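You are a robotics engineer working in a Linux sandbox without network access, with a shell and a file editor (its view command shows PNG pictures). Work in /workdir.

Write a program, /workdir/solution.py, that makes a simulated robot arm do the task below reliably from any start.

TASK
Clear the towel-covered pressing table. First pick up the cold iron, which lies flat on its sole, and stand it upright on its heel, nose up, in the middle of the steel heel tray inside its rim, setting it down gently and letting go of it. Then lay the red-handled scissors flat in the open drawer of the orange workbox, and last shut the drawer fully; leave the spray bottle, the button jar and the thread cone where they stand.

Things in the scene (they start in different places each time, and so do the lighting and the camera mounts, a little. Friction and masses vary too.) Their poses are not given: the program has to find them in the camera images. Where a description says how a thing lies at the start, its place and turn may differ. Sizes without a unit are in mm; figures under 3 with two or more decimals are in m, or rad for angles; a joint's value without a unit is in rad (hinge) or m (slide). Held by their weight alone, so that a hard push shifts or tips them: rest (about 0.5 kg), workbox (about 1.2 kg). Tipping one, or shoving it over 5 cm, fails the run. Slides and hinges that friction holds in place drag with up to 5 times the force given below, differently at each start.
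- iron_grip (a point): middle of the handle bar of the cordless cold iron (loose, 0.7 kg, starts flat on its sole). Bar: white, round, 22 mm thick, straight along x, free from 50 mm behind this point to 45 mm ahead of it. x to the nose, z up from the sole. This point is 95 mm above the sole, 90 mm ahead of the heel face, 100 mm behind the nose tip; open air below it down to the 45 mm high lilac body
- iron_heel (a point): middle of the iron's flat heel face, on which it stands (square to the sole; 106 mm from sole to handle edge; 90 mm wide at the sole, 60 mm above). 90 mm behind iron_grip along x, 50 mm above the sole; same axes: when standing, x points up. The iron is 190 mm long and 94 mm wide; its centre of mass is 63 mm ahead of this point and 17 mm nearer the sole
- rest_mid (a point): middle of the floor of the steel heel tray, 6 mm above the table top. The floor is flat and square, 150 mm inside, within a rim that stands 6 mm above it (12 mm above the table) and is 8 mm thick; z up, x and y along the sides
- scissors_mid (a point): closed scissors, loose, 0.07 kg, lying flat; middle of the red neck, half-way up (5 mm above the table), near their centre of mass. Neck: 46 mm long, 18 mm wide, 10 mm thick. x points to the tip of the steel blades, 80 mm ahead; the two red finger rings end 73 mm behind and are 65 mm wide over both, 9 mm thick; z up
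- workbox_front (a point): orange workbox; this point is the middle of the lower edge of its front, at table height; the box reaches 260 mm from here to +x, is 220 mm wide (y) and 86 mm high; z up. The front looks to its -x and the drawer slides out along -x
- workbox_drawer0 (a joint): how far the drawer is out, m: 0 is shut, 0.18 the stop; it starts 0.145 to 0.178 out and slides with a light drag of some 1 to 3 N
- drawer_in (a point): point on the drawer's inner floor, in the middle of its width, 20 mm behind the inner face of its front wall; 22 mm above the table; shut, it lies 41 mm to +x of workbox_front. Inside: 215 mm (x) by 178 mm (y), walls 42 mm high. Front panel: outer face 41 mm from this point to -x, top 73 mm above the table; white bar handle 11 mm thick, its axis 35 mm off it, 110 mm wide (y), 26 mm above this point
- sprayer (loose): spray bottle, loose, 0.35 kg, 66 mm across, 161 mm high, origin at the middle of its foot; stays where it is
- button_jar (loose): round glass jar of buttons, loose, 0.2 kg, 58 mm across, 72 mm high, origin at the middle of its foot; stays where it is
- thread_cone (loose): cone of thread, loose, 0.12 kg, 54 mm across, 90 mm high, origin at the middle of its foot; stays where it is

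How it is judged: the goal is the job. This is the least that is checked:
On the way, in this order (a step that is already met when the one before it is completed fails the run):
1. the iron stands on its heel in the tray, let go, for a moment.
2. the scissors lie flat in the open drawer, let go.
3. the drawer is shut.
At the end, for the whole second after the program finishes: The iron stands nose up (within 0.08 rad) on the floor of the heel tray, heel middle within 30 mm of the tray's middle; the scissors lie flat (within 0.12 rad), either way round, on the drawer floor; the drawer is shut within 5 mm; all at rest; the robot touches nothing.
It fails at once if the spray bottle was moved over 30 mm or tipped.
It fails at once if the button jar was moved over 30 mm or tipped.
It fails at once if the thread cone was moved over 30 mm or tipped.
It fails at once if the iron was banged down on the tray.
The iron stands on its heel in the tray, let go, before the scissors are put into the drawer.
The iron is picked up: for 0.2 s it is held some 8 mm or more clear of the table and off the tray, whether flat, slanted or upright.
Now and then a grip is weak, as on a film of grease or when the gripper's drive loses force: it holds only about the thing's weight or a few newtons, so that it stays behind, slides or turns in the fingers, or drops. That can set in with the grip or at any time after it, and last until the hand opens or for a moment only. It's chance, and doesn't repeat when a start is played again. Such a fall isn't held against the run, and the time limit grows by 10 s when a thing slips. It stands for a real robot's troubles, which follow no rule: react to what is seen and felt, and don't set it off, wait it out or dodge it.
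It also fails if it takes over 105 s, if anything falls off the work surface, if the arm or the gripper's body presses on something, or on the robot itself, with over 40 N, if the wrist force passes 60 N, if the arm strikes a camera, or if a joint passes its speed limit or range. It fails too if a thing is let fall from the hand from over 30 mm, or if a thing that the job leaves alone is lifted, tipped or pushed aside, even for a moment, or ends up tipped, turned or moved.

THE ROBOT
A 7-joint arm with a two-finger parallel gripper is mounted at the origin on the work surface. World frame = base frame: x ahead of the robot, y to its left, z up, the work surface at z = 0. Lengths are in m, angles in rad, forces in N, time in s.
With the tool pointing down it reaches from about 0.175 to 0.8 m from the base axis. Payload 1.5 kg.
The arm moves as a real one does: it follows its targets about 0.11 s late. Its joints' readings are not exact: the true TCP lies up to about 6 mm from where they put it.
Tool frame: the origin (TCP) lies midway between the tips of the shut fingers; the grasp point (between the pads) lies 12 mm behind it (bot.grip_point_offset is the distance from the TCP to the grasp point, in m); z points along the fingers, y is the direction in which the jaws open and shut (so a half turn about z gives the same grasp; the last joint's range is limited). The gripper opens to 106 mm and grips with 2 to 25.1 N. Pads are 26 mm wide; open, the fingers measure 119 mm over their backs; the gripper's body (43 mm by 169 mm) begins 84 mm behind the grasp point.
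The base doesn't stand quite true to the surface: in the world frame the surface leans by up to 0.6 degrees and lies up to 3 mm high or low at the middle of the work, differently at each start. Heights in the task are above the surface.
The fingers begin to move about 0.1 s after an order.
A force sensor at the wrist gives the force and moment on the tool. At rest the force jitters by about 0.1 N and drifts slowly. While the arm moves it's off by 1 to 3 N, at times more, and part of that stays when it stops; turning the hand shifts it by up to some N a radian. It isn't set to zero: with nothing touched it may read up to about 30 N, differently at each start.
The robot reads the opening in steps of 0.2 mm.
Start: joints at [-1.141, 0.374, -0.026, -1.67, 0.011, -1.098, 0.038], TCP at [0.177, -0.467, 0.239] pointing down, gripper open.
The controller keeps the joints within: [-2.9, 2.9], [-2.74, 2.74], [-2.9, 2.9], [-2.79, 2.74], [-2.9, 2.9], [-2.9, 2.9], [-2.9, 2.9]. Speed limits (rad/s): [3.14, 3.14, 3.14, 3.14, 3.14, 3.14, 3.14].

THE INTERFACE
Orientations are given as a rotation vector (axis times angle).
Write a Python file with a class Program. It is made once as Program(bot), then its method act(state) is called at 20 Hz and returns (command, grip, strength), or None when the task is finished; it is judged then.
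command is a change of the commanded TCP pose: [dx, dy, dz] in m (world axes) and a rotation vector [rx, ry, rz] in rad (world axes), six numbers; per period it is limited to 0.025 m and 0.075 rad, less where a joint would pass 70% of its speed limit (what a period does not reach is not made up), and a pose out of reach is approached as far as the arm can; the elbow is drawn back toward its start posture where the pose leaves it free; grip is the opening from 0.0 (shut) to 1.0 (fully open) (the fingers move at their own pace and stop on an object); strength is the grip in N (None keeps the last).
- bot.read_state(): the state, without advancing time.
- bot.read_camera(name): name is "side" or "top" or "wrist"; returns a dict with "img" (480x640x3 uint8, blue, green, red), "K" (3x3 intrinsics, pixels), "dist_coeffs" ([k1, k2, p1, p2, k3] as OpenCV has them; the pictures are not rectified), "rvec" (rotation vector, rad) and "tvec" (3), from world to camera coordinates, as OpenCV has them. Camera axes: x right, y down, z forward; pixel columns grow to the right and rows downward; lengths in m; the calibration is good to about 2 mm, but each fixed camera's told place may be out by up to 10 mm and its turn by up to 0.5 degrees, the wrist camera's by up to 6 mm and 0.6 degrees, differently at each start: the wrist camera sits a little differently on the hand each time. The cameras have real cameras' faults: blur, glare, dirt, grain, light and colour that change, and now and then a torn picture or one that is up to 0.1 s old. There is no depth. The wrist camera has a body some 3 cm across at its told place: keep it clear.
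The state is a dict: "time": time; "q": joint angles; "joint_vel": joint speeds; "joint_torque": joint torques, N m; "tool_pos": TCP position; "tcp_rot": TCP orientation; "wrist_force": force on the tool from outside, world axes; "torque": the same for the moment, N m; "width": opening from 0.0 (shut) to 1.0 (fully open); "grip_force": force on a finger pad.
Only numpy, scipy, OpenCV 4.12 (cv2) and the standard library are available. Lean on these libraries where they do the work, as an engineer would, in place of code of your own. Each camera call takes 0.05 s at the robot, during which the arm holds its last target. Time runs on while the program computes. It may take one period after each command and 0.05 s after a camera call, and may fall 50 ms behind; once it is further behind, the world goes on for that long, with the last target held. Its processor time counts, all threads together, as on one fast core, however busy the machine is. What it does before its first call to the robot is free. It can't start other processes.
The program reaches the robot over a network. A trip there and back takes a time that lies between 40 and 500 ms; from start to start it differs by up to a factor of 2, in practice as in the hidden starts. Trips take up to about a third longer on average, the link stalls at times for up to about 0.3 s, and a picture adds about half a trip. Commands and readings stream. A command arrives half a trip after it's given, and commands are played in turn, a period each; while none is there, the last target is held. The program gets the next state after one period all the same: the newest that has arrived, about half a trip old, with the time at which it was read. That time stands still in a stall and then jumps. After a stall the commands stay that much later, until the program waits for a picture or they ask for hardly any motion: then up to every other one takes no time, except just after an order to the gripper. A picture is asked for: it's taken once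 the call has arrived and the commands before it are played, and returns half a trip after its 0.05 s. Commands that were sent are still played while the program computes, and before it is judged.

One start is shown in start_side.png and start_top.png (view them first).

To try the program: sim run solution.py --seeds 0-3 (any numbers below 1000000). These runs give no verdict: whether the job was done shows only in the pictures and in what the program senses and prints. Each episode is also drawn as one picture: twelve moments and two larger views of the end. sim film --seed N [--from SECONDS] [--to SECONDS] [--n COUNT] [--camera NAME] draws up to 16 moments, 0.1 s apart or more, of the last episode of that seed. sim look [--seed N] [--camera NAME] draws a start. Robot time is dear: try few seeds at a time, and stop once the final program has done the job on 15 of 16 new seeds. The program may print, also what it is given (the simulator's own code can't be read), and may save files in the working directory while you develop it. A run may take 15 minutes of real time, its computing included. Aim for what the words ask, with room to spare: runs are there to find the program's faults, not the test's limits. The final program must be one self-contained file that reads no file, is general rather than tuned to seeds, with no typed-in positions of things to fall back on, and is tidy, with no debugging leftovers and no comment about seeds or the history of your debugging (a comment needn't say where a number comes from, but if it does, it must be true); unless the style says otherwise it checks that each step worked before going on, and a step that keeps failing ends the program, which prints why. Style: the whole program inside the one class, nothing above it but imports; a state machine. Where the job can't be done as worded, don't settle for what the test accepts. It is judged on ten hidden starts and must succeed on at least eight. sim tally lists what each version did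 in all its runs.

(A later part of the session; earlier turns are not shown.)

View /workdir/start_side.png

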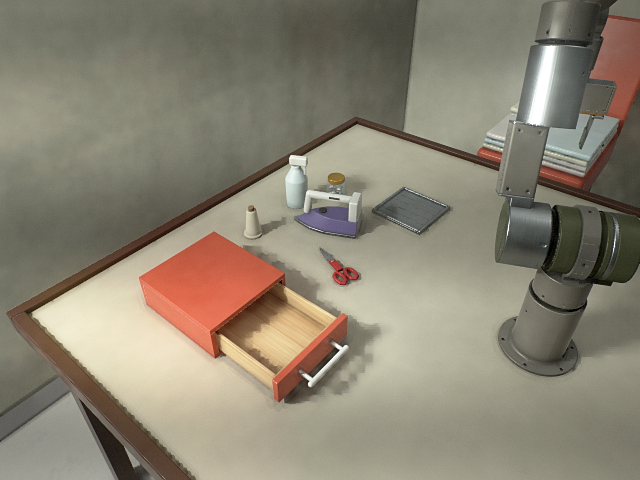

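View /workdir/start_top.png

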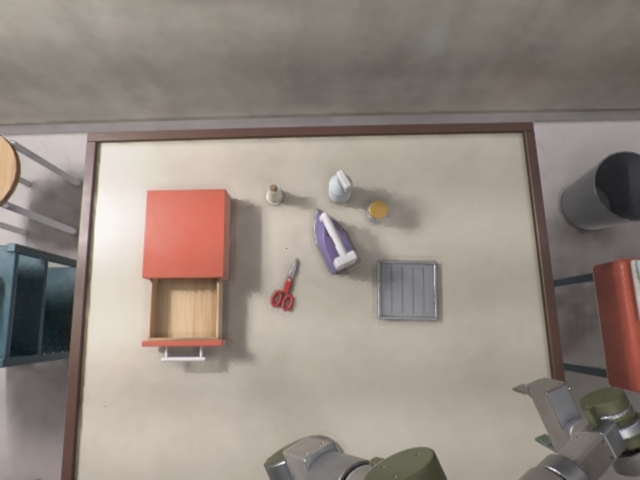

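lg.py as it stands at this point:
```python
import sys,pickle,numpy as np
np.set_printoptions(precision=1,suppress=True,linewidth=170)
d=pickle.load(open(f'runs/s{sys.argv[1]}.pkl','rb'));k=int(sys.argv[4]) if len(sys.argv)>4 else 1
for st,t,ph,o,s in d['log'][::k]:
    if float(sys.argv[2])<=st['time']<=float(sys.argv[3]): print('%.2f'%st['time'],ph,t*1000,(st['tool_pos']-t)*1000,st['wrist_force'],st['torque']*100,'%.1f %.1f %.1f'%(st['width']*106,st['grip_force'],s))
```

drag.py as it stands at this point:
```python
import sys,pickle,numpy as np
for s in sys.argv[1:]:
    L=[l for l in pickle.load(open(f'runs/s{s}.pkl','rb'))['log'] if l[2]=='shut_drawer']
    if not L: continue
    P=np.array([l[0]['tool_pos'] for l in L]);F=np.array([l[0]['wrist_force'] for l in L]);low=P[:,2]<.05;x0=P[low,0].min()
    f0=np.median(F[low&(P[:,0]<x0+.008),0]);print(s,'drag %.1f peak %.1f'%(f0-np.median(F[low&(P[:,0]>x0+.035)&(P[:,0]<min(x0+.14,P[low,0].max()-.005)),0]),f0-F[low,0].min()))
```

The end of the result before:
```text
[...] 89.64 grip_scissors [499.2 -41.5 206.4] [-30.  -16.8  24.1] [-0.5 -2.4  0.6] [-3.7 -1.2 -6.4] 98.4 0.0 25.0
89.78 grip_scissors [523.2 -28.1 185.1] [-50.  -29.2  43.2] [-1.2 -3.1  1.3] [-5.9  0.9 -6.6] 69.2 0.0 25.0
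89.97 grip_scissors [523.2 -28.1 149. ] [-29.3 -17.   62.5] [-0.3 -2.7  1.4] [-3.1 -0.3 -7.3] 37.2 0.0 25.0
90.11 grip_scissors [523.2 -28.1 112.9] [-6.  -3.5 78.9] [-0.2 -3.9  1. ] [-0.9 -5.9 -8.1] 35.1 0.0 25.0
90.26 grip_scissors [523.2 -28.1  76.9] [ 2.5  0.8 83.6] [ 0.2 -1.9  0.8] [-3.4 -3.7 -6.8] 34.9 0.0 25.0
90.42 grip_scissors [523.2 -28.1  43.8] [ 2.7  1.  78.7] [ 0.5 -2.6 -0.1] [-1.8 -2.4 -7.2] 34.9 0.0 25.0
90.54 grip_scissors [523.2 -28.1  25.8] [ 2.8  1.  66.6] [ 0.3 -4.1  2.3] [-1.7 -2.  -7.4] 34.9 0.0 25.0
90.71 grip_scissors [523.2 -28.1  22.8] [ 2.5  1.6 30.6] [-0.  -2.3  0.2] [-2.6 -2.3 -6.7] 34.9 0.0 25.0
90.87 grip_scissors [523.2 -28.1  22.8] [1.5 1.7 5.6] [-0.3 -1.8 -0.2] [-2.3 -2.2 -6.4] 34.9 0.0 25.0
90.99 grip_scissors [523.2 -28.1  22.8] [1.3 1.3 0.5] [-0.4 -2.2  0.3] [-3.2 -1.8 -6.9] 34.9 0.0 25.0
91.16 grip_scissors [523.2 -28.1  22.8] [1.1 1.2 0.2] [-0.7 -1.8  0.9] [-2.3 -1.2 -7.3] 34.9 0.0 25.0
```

```bash
cd /workdir && python3 - <<'E'
import pickle,numpy as np,glob,re
np.set_printoptions(precision=1,suppress=True,linewidth=170)
for s in (147,132,101,34,137):
    d=pickle.load(open(f'runs/s{s}.pkl','rb'))
    print('==',s)
    seen=set()
    for x in d['shots']:
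        st=x['st']
        if st['time'] in seen or st['time']>62 and s==147: continue
        seen.add(st['time'])
        e=[l for l in d['log'] if l[0]['time']<=st['time']]
        if not e: continue
        l=e[-1]
        print('%.1f'%st['time'],x['phase'],(st['tool_pos']-l[1])*1000,np.array(st['wrist_force']))
E
python3 lg.py 147 44 56 4 | cut -c1-130
grep -h -e "measure scissors" -e "touch" runs/s*.txt | head -0
for f in runs/s*.txt; do python3 - $f <<'E'
import sys,re
t=open(sys.argv[1]).read().replace('array','').replace('np.float64','')
m=re.findall(r'measure scissors \[.*?\] \(\(\[(.*?)\]',t)
k=re.search(r'sciplan.*?touch True \[(.*?)\]',t,re.S)
b=re.search(r'measure box \[.*?\] \(\(\[(.*?)\]',t);tr=re.search(r'measure tray \[.*?\] \(\(\[(.*?)\]',t)
if len(m)>1 and k: print(sys.argv[1],[float(x.split(',')[2]) for x in m[:2]],'touch',k[1].split()[2],'box',b[1].split(',')[2],'tray',tr[1].split(',')[2], 'dx',round(float(m[1].split(',')[0])-float(m[0].split(',')[0]),1))
E
done
```

```text
== 147
0.3 calibrate [-0.2 -0.   0. ] [-0.8 -2.8  0.4]
4.2 measure_tray [-1.2 -1.1  3.7] [-0.6 -2.6  1. ]
8.6 grip_iron [-1.2 -0.8  3.8] [-0.6 -2.6  0.3]
15.9 lift_iron [-1.3 -0.9  3.8] [-0.5 -2.4 -5.7]
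21.3 find_iron [-1.2 -1.2  3.7] [-0.5 -2.6  0.5]
24.5 grip_iron [-1.3 -0.4  3.7] [-0.4 -2.4  0.2]
31.6 lift_iron [-1.4 -1.   3.4] [-0.5 -2.5 -5.6]
36.4 carry_iron [-1.2 -0.9  3.8] [-0.5 -3.  -5.6]
41.2 land_iron [-1.5 -1.9  3.5] [-1.9 -3.2  3.2]
49.0 stand_iron [-0.9 -0.6  3.3] [-0.9 -3.2  1. ]
54.8 measure_box [-1.1 -0.5  3.6] [-0.9 -2.7  0.5]
58.1 grip_scissors [-0.9 -0.5  3.9] [-0.3 -2.4  0.5]
60.9 grip_scissors [-0.9 -0.6  3.6] [-0.5 -2.7  0.7]
== 132
0.3 calibrate [-0.2 -0.1  0. ] [11.9 -1.3 -0.5]
4.6 measure_tray [-1.  -1.1  3.6] [11.7 -0.9 -0.3]
8.2 grip_iron [-1.1 -0.8  3.8] [11.9 -1.4 -0.2]
15.3 lift_iron [-1.8 -0.8  3.2] [11.8 -1.1 -8.3]
20.2 carry_iron [-1.  -0.8  3.7] [12.  -1.6 -8.5]
24.7 land_iron [-0.9 -1.6  3.6] [10.8 -2.5  0.1]
31.8 stand_iron [-1.  -0.3  3.3] [11.8 -1.9 -0.2]
36.9 measure_box [-1.  -0.5  3.6] [11.7 -1.2 -0.4]
40.2 grip_scissors [-1.1 -0.8  3.8] [11.8 -1.4 -0.4]
43.2 grip_scissors [-1.1 -0.7  3.7] [11.6 -1.3 -0.7]
50.5 carry_scissors [-1.  -0.7  3.4] [11.5 -1.2 -1.5]
57.4 find_scissors [-1.2 -0.8  3.7] [11.9 -1.2 -0.4]
60.9 grip_scissors [-1.1 -1.1  3.5] [11.8 -1.3 -0.5]
63.8 grip_scissors [-1.  -0.7  3.7] [11.7 -1.2 -0.1]
71.3 carry_scissors [-1.  -0.7  3.4] [11.6 -1.5 -1.4]
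74.4 lay_scissors [-1.1 -0.9  3.7] [11.3 -1.3 -1.2]
84.7 check_scissors [-0.8 -0.7  3.8] [11.7 -1.1 -0.7]
97.2 check_drawer [-1.  -0.5  3.4] [11.6 -1.2 -0.4]
== 101
0.3 calibrate [-0.2 -0.1  0. ] [  8.2 -13.7  -3.6]
3.6 measure_tray [-1.4 -0.4  0.1] [  7.7 -14.   -3.2]
7.8 grip_iron [-1.4 -0.5  0.3] [  7.4 -14.5  -3.5]
18.1 find_iron [-1.4 -0.7  0.2] [  7.4 -14.1  -3.2]
20.9 grip_iron [-1.5 -0.7  0.4] [  7.4 -14.9  -3.5]
26.7 lift_iron [-1.5 -0.5  0.3] [  7.9 -14.7 -10.2]
32.2 carry_iron [-1.3 -0.5  0.2] [  8.5 -13.8  -9.7]
35.0 land_iron [-1.2 -1.   0.2] [  7.2 -13.   -5.2]
40.8 stand_iron [-1.7 -0.5 -0.4] [  8.3 -14.4  -4.3]
45.5 measure_box [-1.3 -0.2  0.1] [  7.3 -14.4  -4. ]
48.3 grip_scissors [-1.5  0.3 -0.1] [  7.4 -14.1  -3.7]
50.7 grip_scissors [-0.2 -0.5  0.2] [  7.5 -14.   -3.3]
55.5 carry_scissors [-1.3 -0.5 -0.5] [  7.4 -14.   -4.2]
59.0 lay_scissors [-0.6 -0.5  1.1] [  7.7 -13.2  -4.5]
66.0 check_scissors [-1.4 -1.   0.2] [  7.4 -14.1  -3.5]
76.6 check_drawer [-1.  -0.4  0.3] [  7.3 -14.4  -3.4]
== 34
0.3 calibrate [-0.2 -0.1  0. ] [-11.9   5.1   9.3]
4.8 measure_tray [ 0.3 -1.4  0.9] [-11.4   5.1   9.1]
8.5 grip_iron [0.  0.1 0.1] [-11.6   5.4   9.5]
14.5 lift_iron [-0.1 -0.1 -0.1] [-11.2   5.3   2.1]
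19.1 carry_iron [0.1 0.1 0. ] [-11.7   5.1   2.1]
22.3 land_iron [ 0.7 -1.1 -0. ] [-12.1   6.    9. ]
28.5 stand_iron [-0.  -0.1 -0.5] [-11.5   4.6   9.9]
32.5 measure_box [-0.3 -0.9  0.3] [-12.2   4.6   9. ]
34.8 grip_scissors [ 0.  -0.1  0.4] [-11.7   4.8   9.1]
38.4 grip_scissors [1.2 0.9 0.6] [-11.7   5.1   9.7]
50.9 grip_scissors [0.3 0.  0.1] [-11.6   5.3   9.3]
53.3 grip_scissors [1.3 0.7 0.5] [-11.4   4.9   9.5]
57.8 carry_scissors [ 0.1  0.1 -0.8] [-11.2   5.4   8.9]
60.3 lay_scissors [-0.  -1.1  0. ] [-11.3   5.    9.2]
67.9 check_scissors [0.4 0.6 0.4] [-11.9   5.4   8.9]
78.1 check_drawer [ 0.2 -0.2 -0.1] [-11.8   5.2   9.5]
== 137
0.3 calibrate [-0.2 -0.2  0. ] [ 1.2 -7.   2. ]
5.8 measure_tray [-0.  -0.5  0.2] [ 0.7 -6.9  2.2]
9.1 grip_iron [-0.2 -0.1  0.2] [-0.  -7.1  2. ]
15.3 lift_iron [-0.3  0.  -0.1] [ 0.6 -6.8 -4. ]
19.4 carry_iron [-0.  -0.1  0.1] [ 1.3 -6.9 -3.8]
22.9 land_iron [ 0.6 -1.3  0. ] [ 0.7 -7.7  2.8]
29.2 stand_iron [-0.1 -0.6  0.4] [ 1.6 -7.8  2. ]
33.1 measure_box [-0.8 -0.5 -0.9] [ 0.3 -7.2  1.8]
35.1 grip_scissors [ 0.3 -0.1  0.6] [ 0.6 -6.8  2.3]
37.7 grip_scissors [ 0.2  0.4 -0. ] [ 0.9 -6.7  2. ]
46.7 grip_scissors [0.1 0.  0.3] [ 0.6 -6.3  1.9]
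49.1 grip_scissors [1.1 0.4 0.1] [ 0.3 -6.4  2.2]
53.8 carry_scissors [ 0.3  0.1 -0.4] [ 0.5 -6.8  1.5]
56.8 lay_scissors [ 0.  -0.1  0.1] [ 1.2 -6.6  1.2]
65.0 check_scissors [-0.4 -0.4 -0.1] [ 0.3 -7.   2.2]
75.3 check_drawer [-0.1 -0.1 -0.1] [ 0.3 -6.6  2.2]
44.12 stand_iron [ 519.  -415.3  106.8] [-0.5 -2.9  4.8] [-1.8 -4.5 -1.8] [ 45.7  -0.9 -18.2] 21.5 25.0 25.0
44.12 stand_iron [ 519.  -415.3  106.8] [-0.5 -2.9  4.8] [-1.8 -4.5 -1.8] [ 45.7  -0.9 -18.2] 21.5 25.0 25.0
44.38 stand_iron [ 519.  -415.3  106.8] [0.5 0.1 3. ] [-0.5 -4.6  0.7] [ 50.2 -15.    5.2] 21.5 25.0 25.0
44.75 stand_iron [ 519.  -415.3  106.8] [0.4 0.1 3.1] [-0.2 -3.4 -1.2] [100.9 -30.9  12.5] 21.5 25.0 25.0
44.95 stand_iron [ 519.  -415.3  106.7] [0.4 0.  3.2] [ 0.4 -2.6 -0.1] [ 96.8 -33.4  14.9] 21.5 25.0 4.0
45.15 stand_iron [ 519.  -415.3  106.1] [0.3 0.  3.9] [ 1.1 -2.3 -0.5] [103.8 -41.5  22.2] 21.5 25.0 4.0
45.35 stand_iron [ 519.  -415.3  104.7] [-1.  -0.8  5.8] [-0.  -3.1 -0.2] [ 73.7 -35.7  22.5] 21.8 4.0 4.0
45.54 stand_iron [ 519.  -415.3  103.9] [-1.5 -1.2  7.1] [ 0.3 -2.   0.3] [ 68.9 -26.5  12.3] 21.8 4.0 4.0
45.75 stand_iron [ 519.  -415.3  103.8] [-1.3 -0.9  6.9] [-0.4 -0.6  2.7] [56.6 -9.8 -4.5] 21.8 4.0 4.0
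45.94 stand_iron [ 519.  -415.3  103.8] [-0.9 -0.6  6.2] [-0.   0.8  4.6] [ 43.    1.6 -13.1] 21.8 4.0 4.0
46.14 stand_iron [ 519.  -415.3  103.8] [-1.1 -1.4  5.2] [-0.2 -0.5  5.4] [21.1  1.6 -3.3] 21.8 4.0 4.0
46.34 stand_iron [ 519.  -415.3  103.8] [-1.2 -1.6  4.6] [-0.1 -0.9  6.3] [6.1 5.1 0.2] 21.8 4.0 4.0
46.55 stand_iron [ 519.  -415.3  103.8] [-1.2 -1.6  4.6] [-0.1 -0.9  6.5] [ 1.7  7.7 -0.5] 21.8 4.0 4.0
46.74 stand_iron [ 519.  -415.3  103.8] [-1.2 -1.6  4.6] [-0.2 -1.   6.5] [ 0.1  5.6 -0.9] 21.8 4.0 4.0
46.92 stand_iron [ 519.  -415.3  103.8] [-1.2 -1.6  4.6] [-0.3 -0.9  6.5] [ 1.6  6.9 -1.1] 21.8 4.0 4.0
47.05 stand_iron [ 519.  -415.3  103.8] [-1.2 -1.6  4.6] [-0.  -1.   6.3] [ 1.   6.  -0.5] 21.8 4.0 4.0
47.31 stand_iron [ 519.1 -414.9  104.1] [-2.5 -1.5  2.1] [-0.3 -3.7  0.8] [ 48.2 -14.1   4.5] 59.4 0.0 4.0
47.55 stand_iron [ 522.3 -405.9  110.8] [ -4.9 -10.2  -3.9] [-0.7 -3.3  1.1] [ 48.3 -16.3   4.1] 61.9 0.0 4.0
47.74 stand_iron [ 529.5 -385.7  125.9] [-11.7 -30.4 -18.7] [-0.4 -3.5  0.8] [ 49.4 -15.    4.5] 61.9 0.0 4.0
47.94 stand_iron [ 536.  -367.2  139.8] [-18.1 -48.1 -31.7] [-0.9 -3.9  0.4] [ 49.4 -16.4   4.6] 61.9 0.0 4.0
48.13 stand_iron [ 538.  -361.5  144. ] [-17.9 -44.1 -28.1] [-0.1 -3.8  1.8] [ 50.8 -15.6   3.9] 61.9 0.0 4.0
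48.35 stand_iron [ 538.1 -361.4  144.1] [ -7.9 -20.9 -11.3] [-1.6 -3.5  2.2] [ 48.8 -15.3   4.6] 61.9 0.0 4.0
48.55 stand_iron [ 538.1 -361.4  144.1] [-1.6 -4.3  0.8] [-0.6 -3.4  1. ] [ 48.  -14.7   4.1] 61.9 0.0 4.0
48.75 stand_iron [ 538.1 -361.4  144.1] [-1.4 -1.   3.4] [-0.5 -3.5  0.9] [ 48.2 -16.3   3.7] 61.9 0.0 4.0
48.94 stand_iron [ 538.1 -361.4  144.1] [-0.8 -0.1  3.2] [-0.3 -3.4  0.8] [ 49.1 -14.8   3.8] 61.9 0.0 4.0
50.04 measure_box [ 538.1 -361.4  148.5] [-1.  -0.7 -0.7] [-0.6 -3.2  1.1] [ 48.3 -15.5   4.5] 61.9 0.0 4.0
50.23 measure_box [ 538.1 -361.4  187. ] [ -1.1  -0.7 -39.2] [-0.6 -3.4  1.1] [ 49.2 -16.3   3.9] 62.8 0.0 4.0
50.44 measure_box [ 538.1 -361.4  225.6] [ -3.   -0.3 -63.9] [-1.1 -2.9 -0.1] [ 55.4 -17.    1.4] 100.6 0.0 4.0
50.64 measure_box [ 538.  -361.2  230. ] [ -1.   -1.3 -18.9] [-0.1 -2.6  0.6] [ 44.1 -14.2   5.4] 106.0 0.0 4.0
50.83 measure_box [ 534.8 -343.   230. ] [  1.8 -19.7   3.3] [-0.6 -3.4  1.8] [ 44.4 -14.1   4.1] 106.0 0.0 4.0
51.04 measure_box [ 524.4 -284.5  230. ] [ 11.1 -75.1   2.8] [-1.2 -3.2  0.7] [ 45.6 -16.4   6. ] 106.0 0.0 4.0
51.23 measure_box [ 512.2 -216.1  230. ] [  17.7 -113.5    3.1] [ 0.7 -3.6  0.4] [ 45.6 -14.8   5.8] 106.0 0.0 4.0
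51.44 measure_box [ 500.  -147.8  230. ] [  19.3 -111.7    4.9] [-2.2 -3.6  2.4] [45.4 -8.6  3.2] 106.0 0.0 4.0
51.64 measure_box [487.8 -79.4 230. ] [  19.4 -114.9    5.4] [-0.3 -4.4  3.3] [44.  -4.4  0.5] 106.0 0.0 4.0
51.84 measure_box [475.6 -11.1 230. ] [  19.9 -115.     5.6] [-2.3 -3.7  0.8] [40.  -1.8 -2.8] 106.0 0.0 4.0
52.03 measure_box [463.4  57.3 230. ] [  20.3 -118.3    5.9] [ 0.3 -2.8  0.6] [34.9  2.6 -2.8] 106.0 0.0 4.0
52.23 measure_box [451.2 125.7 230. ] [  20.3 -118.7    6. ] [-0.3 -4.3 -0.8] [31.2  4.8 -4.1] 106.0 0.0 4.0
52.42 measure_box [439. 194. 230.] [  19.5 -122.6    5.3] [ 0.7 -4.1 -0.5] [24.3  6.7 -5.6] 106.0 0.0 4.0
52.62 measure_box [426.8 262.4 230. ] [  19.9 -123.     5.4] [-2.5 -3.7  0.3] [17.5  5.9 -6.7] 106.0 0.0 4.0
52.83 measure_box [414.7 330.5 230. ] [  20.1 -123.1    5.7] [-0.3 -2.1  1.7] [12.3  5.6 -7.5] 106.0 0.0 4.0
53.04 measure_box [405.7 380.7 230. ] [  16.8 -102.4    6.1] [-0.1 -2.8  1. ] [ 3.9  2.1 -6.8] 106.0 0.0 4.0
53.24 measure_box [404.  390.5 230. ] [  7.1 -46.5   5.7] [ 0.3 -1.6  1.8] [ 5.1  2.8 -8.3] 106.0 0.0 4.0
53.43 measure_box [404.  390.5 230. ] [ 0.4 -9.8  5. ] [-0.8 -1.9  1.1] [ 3.4  0.6 -6.8] 106.0 0.0 4.0
53.64 measure_box [404.  390.5 230. ] [-1.1 -2.1  4.2] [-0.4 -2.1  0.6] [-1.9 -0.6 -7.7] 106.0 0.0 4.0
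53.83 measure_box [404.  390.5 230. ] [-1.  -1.4  3.9] [-0.6 -2.3  0.7] [-2.5 -0.4 -6.5] 106.0 0.0 4.0
54.04 measure_box [404.  390.5 230. ] [-1.1 -1.   3.7] [-0.4 -2.4  0.5] [-3.1 -0.  -6.8] 106.0 0.0 4.0
54.23 measure_box [404.  390.5 230. ] [-1.1 -0.9  3.6] [-0.3 -2.5  0.6] [-3.  -0.8 -7.4] 106.0 0.0 4.0
54.42 measure_box [404.  390.5 230. ] [-1.1 -0.8  3.6] [-0.5 -2.6  0.5] [-2.9 -0.9 -8.3] 106.0 0.0 4.0
54.63 measure_box [404.  390.5 230. ] [-1.  -0.7  3.6] [-0.6 -2.7  0.5] [-2.6 -0.8 -8.3] 106.0 0.0 4.0
55.58 grip_scissors [404.2 389.2 230. ] [-1.2  0.7  3.6] [-0.8 -2.4  0.5] [-3.  -0.  -7.3] 106.0 0.0 4.0
55.77 grip_scissors [408.3 361.  230. ] [-5.4 28.8  3.6] [-0.4 -2.6  0.5] [-1.2  0.1 -7.8] 106.0 0.0 4.0
55.98 grip_scissors [417.6 297.7 230. ] [-14.1  84.9   3. ] [-0.7 -1.1  0.9] [ 4.6  2.3 -6.9] 106.0 0.0 4.0
runs/s0.txt [5.4, 7.2] touch 4.4 box    5.4 tray    -3.9 dx 0.4
runs/s10.txt [2.9, 1.2] touch 3.4 box    4.1 tray     2.4 dx -3.5
runs/s101.txt [-0.2, -3.9] touch -1. box   -2.5 tray     0.  dx -4.1
runs/s105.txt [2.5, 0.8] touch 4. box    4.2 tray     3.7 dx -4.2
runs/s11.txt [-0.8, -5.9] touch -0. box   -2.2 tray     1.2 dx -7.4
runs/s110.txt [0.2, -3.7] touch -0. box    2.4 tray   3.000e-01 dx -6.0
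runs/s129.txt [1.0, -2.1] touch 1.7 box    4.5 tray     1.2 dx -4.2
runs/s132.txt [2.4, 0.5] touch 3.6 box    4.4 tray     4.7 dx -1.9
runs/s137.txt [-0.0, -0.2] touch -1.1 box    1.7 tray     4.2 dx -1.8
runs/s14.txt [1.4, -1.5] touch 1.8 box    1.2 tray     3.9 dx -4.5
runs/s147.txt [-1.7, -7.1] touch 0.8 box   -2.  tray    -3.3 dx -3.4
runs/s153.txt [0.6, -1.1] touch 2.3 box    1.8 tray    -1.2 dx -0.7
runs/s160.txt [-1.8, -5.4] touch -2.2 box    1.6 tray   1.000e-01 dx -5.3
runs/s161.txt [1.0, -1.5] touch 1.3 box    4.8 tray     1.  dx -5.3
runs/s173.txt [1.3, -0.1] touch 1.7 box    4.2 tray     3.  dx -4.3
runs/s18.txt [2.1, -0.5] touch 2.9 box    4.5 tray     4.3 dx -5.6
runs/s20.txt [1.3, -0.2] touch 2.1 box  5.000e-01 tray     3.9 dx -1.7
runs/s3.txt [-0.4, -5.3] touch -1.8 box  -2.000e-01 tray    10.4 dx -4.7
runs/s34.txt [1.0, -1.2] touch -1.2 box  1.000e-01 tray    -1.1 dx -2.7
runs/s5.txt [0.3, -1.7] touch 2.7 box    5.2 tray    -0.8 dx -1.0
runs/s7.txt [1.1, -1.6] touch 1.8 box    4.6 tray    -1.9 dx -3.0
runs/s8.txt [1.2, -0.4] touch 2.7 box    1.9 tray     2.9 dx -3.2
```

```bash
cd /workdir && python3 lg.py 147 0 4.6 1 | cut -c1-90; python3 - <<'E'
import pickle,numpy as np
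np.set_printoptions(precision=3,suppress=True,linewidth=170)
d=pickle.load(open('runs/s147.pkl','rb'))
for l in d['log'][8:70:3]: print('%.2f'%l[0]['time'],np.array(l[0]['q']),np.array(l[0]['joint_vel']))
E
```

```bash
cd /workdir && python3 show.py 147 57 62; cat show.py
```

```text
0.00 calibrate [ 178.4 -466.8  234.9] [0. 0. 0.] [-0.5 -2.8  0.7] [-5.5  0.3 -2.2] 106.0 0
0.00 calibrate [ 178.4 -466.8  234.9] [0. 0. 0.] [-0.5 -2.8  0.7] [-5.5  0.3 -2.2] 106.0 0
0.02 calibrate [ 178.4 -466.8  234.9] [-0.  0. -0.] [-0.7 -2.9  0.5] [-5.8  1.1 -2.7] 106.
0.07 calibrate [ 178.4 -466.8  234.9] [ 0.   0.1 -0. ] [-0.7 -2.7  0.8] [-4.6  0.6 -2.6] 1
0.10 calibrate [ 178.4 -466.8  234.9] [0.1 0.  0. ] [-0.7 -2.8  0.4] [-4.7 -1.1 -2.2] 106.
0.17 calibrate [ 178.4 -466.8  234.9] [ 0.  0. -0.] [-0.7 -2.7  0.6] [-4.3  0.3 -2.8] 106.
0.20 calibrate [ 178.4 -466.8  234.9] [-0.  0. -0.] [-0.6 -2.8  0.6] [-4.9  0.3 -2.4] 106.
0.28 calibrate [ 178.4 -466.8  234.9] [0.1 0.  0. ] [-0.5 -2.9  0.4] [-5.   0.8 -3.8] 106.
0.33 measure_tray [ 178.7 -466.7  234.9] [-0.2 -0.   0. ] [-0.8 -2.8  0.4] [-5.5  0.3 -2.4
2.27 measure_tray [ 179.8 -466.6  234.8] [-1.4 -0.2  0. ] [-0.5 -2.8  0.6] [-5.5  0.6 -0.9
2.32 measure_tray [ 182.7 -466.3  234.8] [-4.2 -0.5  0.1] [-0.4 -2.9  0.5] [-4.8 -0.6 -2.2
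2.36 measure_tray [ 188.  -465.7  234.7] [-9.6 -1.   0.2] [-0.3 -2.8  0.5] [-5.3 -1.2 -2.2
2.44 measure_tray [ 196.4 -464.8  234.5] [-18.   -1.9   0.3] [-0.3 -2.8  0.7] [-4.7  0.4 -
2.48 measure_tray [ 207.7 -463.6  234.3] [-29.3  -3.1   0.5] [-0.3 -2.8  0.5] [-5.2  0.5 -
2.54 measure_tray [ 221.5 -462.1  234.1] [-43.1  -4.6   0.8] [-0.4 -2.8  0.6] [-5.   0.7 -
2.58 measure_tray [ 237.1 -460.4  233.8] [-58.5  -6.5   1.2] [-1.2 -2.6  0.5] [-5.5  3.8 -
2.63 measure_tray [ 253.6 -458.7  233.5] [-73.5  -8.4   1.9] [-1.5 -2.3  0.4] [-6.1  6.1 -
2.67 measure_tray [ 270.3 -456.9  233.2] [-87.8 -10.1   2.6] [-1.7 -2.9  0.6] [-7.4  6.3 -
2.73 measure_tray [ 287.  -455.1  232.9] [-96.4 -11.1   4. ] [-1.  -1.9  1.8] [-4.8  6.9 -
2.79 measure_tray [ 303.7 -453.3  232.6] [-101.9  -12.     5.3] [-1.4 -3.8  2.2] [-6.5  6.
2.84 measure_tray [ 320.3 -451.5  232.3] [-105.5  -12.6    5.8] [-0.3 -5.5  0.9] [-6.5  6.
2.88 measure_tray [ 337.  -449.7  232. ] [-112.1  -13.2    5.8] [-0.9 -4.3  0.3] [-5.1  3.
2.94 measure_tray [ 353.7 -447.9  231.7] [-107.3  -12.3    5.6] [-0.3 -4.7 -0.3] [-5.4  0.
2.98 measure_tray [ 370.4 -446.2  231.4] [-110.1  -12.6    5.6] [-1.6 -2.8 -0.4] [-4.5  1.
3.04 measure_tray [ 386.9 -444.4  231.1] [-107.1  -12.1    5.5] [-1.  -2.8 -0.4] [-5.3 -0.
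3.09 measure_tray [ 402.5 -442.7  230.8] [-106.   -11.8    5.4] [ 0.4 -2.1  0.8] [-3.4 -0.
3.12 measure_tray [ 416.3 -441.2  230.5] [-108.7  -12.     5.3] [ 1.7 -2.2  0.8] [-2.9  0.
3.17 measure_tray [ 427.6 -440.   230.3] [-103.3  -11.3    5.1] [ 0.9 -3.1  2.2] [-4.6 -0.
3.24 measure_tray [ 436.  -439.1  230.2] [-89.4  -9.7   4.7] [-0.9 -2.1  0.3] [-5.3  0.3 -
3.28 measure_tray [ 441.3 -438.6  230.1] [-80.9  -8.7   4.5] [-1.2 -1.   0.4] [-5.1 -0.3 -
3.34 measure_tray [ 444.2 -438.3  230. ] [-64.4  -6.8   4. ] [-1.  -1.4 -0.4] [-3.6 -0.1 -
3.38 measure_tray [ 445.3 -438.1  230. ] [-52.2  -5.3   3.6] [-1.5 -3.4  1.6] [-4.5 -4.1 -
3.42 measure_tray [ 445.6 -438.1  230. ] [-39.8  -3.6   3.1] [-1.6 -1.7 -0.2] [-3.3 -4.2 -
3.48 measure_tray [ 445.6 -438.1  230. ] [-24.4  -1.5   2.4] [-1.6 -1.5  0.5] [-4.1 -6.3 -
3.52 measure_tray [ 445.6 -438.1  230. ] [-15.6  -0.1   1.9] [ 0.1 -2.5  1. ] [-2.7 -6.7 -
3.56 measure_tray [ 445.6 -438.1  230. ] [-10.    0.7   1.6] [ 1.1 -2.6  1. ] [-2.6 -7.1 -
3.64 measure_tray [ 445.6 -438.1  230. ] [-2.2  1.5  1.4] [ 0.4 -2.6  0.8] [-1.5 -5.9 -7. 
3.69 measure_tray [ 445.6 -438.1  230. ] [-0.9  1.   1.9] [-0.2 -3.1  0.9] [-4.1 -1.9 -5.1
3.74 measure_tray [ 445.6 -438.1  230. ] [-0.6  0.3  2.6] [ 0.1 -2.4  0.7] [-4.3 -1.3 -6.1
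3.78 measure_tray [ 445.6 -438.1  230. ] [-0.8 -0.2  3.1] [-0.6 -2.9  0.6] [-4.7 -2.3 -5.3
3.84 measure_tray [ 445.6 -438.1  230. ] [-1.2 -0.8  3.6] [-0.6 -2.6  0.5] [-4.1 -0.8 -4.2
3.88 measure_tray [ 445.6 -438.1  230. ] [-1.4 -1.   3.8] [-0.7 -2.5  0.8] [-4.9  0.1 -6.4
3.92 measure_tray [ 445.6 -438.1  230. ] [-1.5 -1.1  3.8] [-0.8 -2.6  0.9] [-3.6  0.5 -7.2
3.98 measure_tray [ 445.6 -438.1  230. ] [-1.4 -1.   3.8] [-0.4 -2.4  0.6] [-3.4 -0.4 -6.1
4.03 measure_tray [ 445.6 -438.1  230. ] [-1.4 -1.   3.8] [-0.5 -2.4  0.7] [-3.   0.1 -6.5
4.08 measure_tray [ 445.6 -438.1  230. ] [-1.3 -0.9  3.7] [-0.6 -2.3  0.7] [-3.5 -2.3 -4.6
4.14 measure_tray [ 445.6 -438.1  230. ] [-1.2 -0.9  3.7] [-0.5 -2.6  0.9] [-4.5 -0.9 -4.8
4.19 measure_tray [ 445.6 -438.1  230. ] [-1.2 -0.9  3.7] [-0.6 -2.5  0.7] [-4.1  0.3 -5.6
4.22 grip_iron [ 445.6 -437.9  230. ] [-1.2 -1.1  3.7] [-0.6 -2.6  1. ] [-4.1 -0.5 -7.5] 1
0.33 [-1.141  0.381 -0.025 -1.67   0.013 -1.098  0.038] [-0.     0.    -0.001 -0.001 -0.001 -0.003 -0.001]
2.36 [-1.141  0.381 -0.025 -1.67   0.013 -1.098  0.038] [ 0.     0.001 -0.001  0.     0.     0.    -0.   ]
2.54 [-1.14   0.381 -0.025 -1.67   0.013 -1.098  0.038] [ 0.007  0.002 -0.005  0.005 -0.004 -0.004  0.001]
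2.67 [-1.135  0.381 -0.022 -1.667  0.009 -1.099  0.038] [ 0.106 -0.     0.085  0.044 -0.034 -0.017  0.   ]
2.84 [-1.096  0.387  0.008 -1.647 -0.004 -1.105  0.036] [ 0.325  0.111  0.271  0.18  -0.099 -0.058 -0.025]
2.98 [-1.046  0.409  0.05  -1.613 -0.021 -1.117  0.03 ] [ 0.361  0.191  0.304  0.297 -0.144 -0.108 -0.057]
3.12 [-0.997  0.441  0.094 -1.565 -0.043 -1.135  0.019] [ 0.338  0.248  0.305  0.389 -0.164 -0.149 -0.096]
3.28 [-0.945  0.484  0.142 -1.495 -0.071 -1.163  0.001] [ 0.309  0.305  0.301  0.487 -0.188 -0.2   -0.139]
3.42 [-0.905  0.529  0.183 -1.424 -0.097 -1.192 -0.021] [ 0.258  0.304  0.256  0.483 -0.166 -0.202 -0.151]
3.56 [-0.877  0.562  0.207 -1.371 -0.114 -1.215 -0.038] [ 0.144  0.174  0.107  0.282 -0.083 -0.123 -0.097]
3.74 [-0.865  0.575  0.209 -1.347 -0.12  -1.227 -0.049] [ 0.025  0.003 -0.044  0.041  0.001 -0.017 -0.031]
3.88 [-0.862  0.575  0.202 -1.343 -0.118 -1.228 -0.052] [ 0.023  0.002 -0.051  0.015  0.026 -0.003 -0.02 ]
4.03 [-0.858  0.576  0.196 -1.341 -0.114 -1.228 -0.055] [ 0.027  0.009 -0.042  0.012  0.027 -0.    -0.019]
4.19 [-0.854  0.577  0.189 -1.339 -0.11  -1.228 -0.058] [ 0.026  0.008 -0.039  0.012  0.023 -0.001 -0.016]
4.92 [-0.846  0.579  0.177 -1.336 -0.103 -1.228 -0.063] [-0.001 -0.     0.     0.001  0.001  0.     0.001]
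5.08 [-0.846  0.579  0.176 -1.336 -0.103 -1.228 -0.063] [ 0.012 -0.001 -0.021 -0.001  0.01   0.001 -0.006]
5.19 [-0.841  0.579  0.172 -1.337 -0.102 -1.226 -0.064] [ 0.07  -0.027 -0.036 -0.069  0.016  0.066 -0.003]
5.38 [-0.804  0.554  0.168 -1.382 -0.096 -1.207 -0.062] [ 0.353 -0.242 -0.001 -0.395  0.039  0.164  0.039]
5.53 [-0.739  0.512  0.169 -1.45  -0.091 -1.179 -0.052] [ 0.491 -0.289  0.018 -0.465  0.027  0.183  0.096]
5.67 [-0.665  0.474  0.174 -1.512 -0.088 -1.154 -0.035] [ 0.487 -0.226  0.031 -0.378 -0.005  0.14   0.138]
5.83 [-0.586  0.442  0.183 -1.563 -0.088 -1.135 -0.011] [ 0.543 -0.185  0.078 -0.291  0.001  0.108  0.181]
```

```text
import sys,pickle,numpy as np,cv2
from mont import mont
def pics(seed,sel=None):
    d=pickle.load(open(f'runs/s{seed}.pkl','rb'));o=[];last=None
    for x in d['shots']:
        t=x['st']['time']
        if sel is None:
            if x['name']!='wrist' or t==last: continue
        elif not sel(x): continue
        last=t;c=x['shot'];im=cv2.undistort(np.load(x['file']) if 'file' in x else c['img'],np.array(c['K']),np.array(c['dist_coeffs']))
        if x['fits']:
            f=max(x['fits'],key=lambda f:f['share'])
            for u in f['px']: cv2.circle(im,tuple(int(a) for a in u.round()),0,(0,255,0),-1)
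        cv2.putText(im,f"s{seed} {t:.1f} {x['phase']} {[round(float(f['share']),2) for f in x['fits']]}",(5,20),0,.6,(255,0,0),2);o.append(im)
    return o
if __name__=='__main__':
    a,b=(float(sys.argv[2]),float(sys.argv[3])) if len(sys.argv)>2 else(0,0)
    o=pics(sys.argv[1],(lambda x:a<=x['st']['time']<=b) if b else None);mont(o[:20],cols=4,size=(480,360))
```

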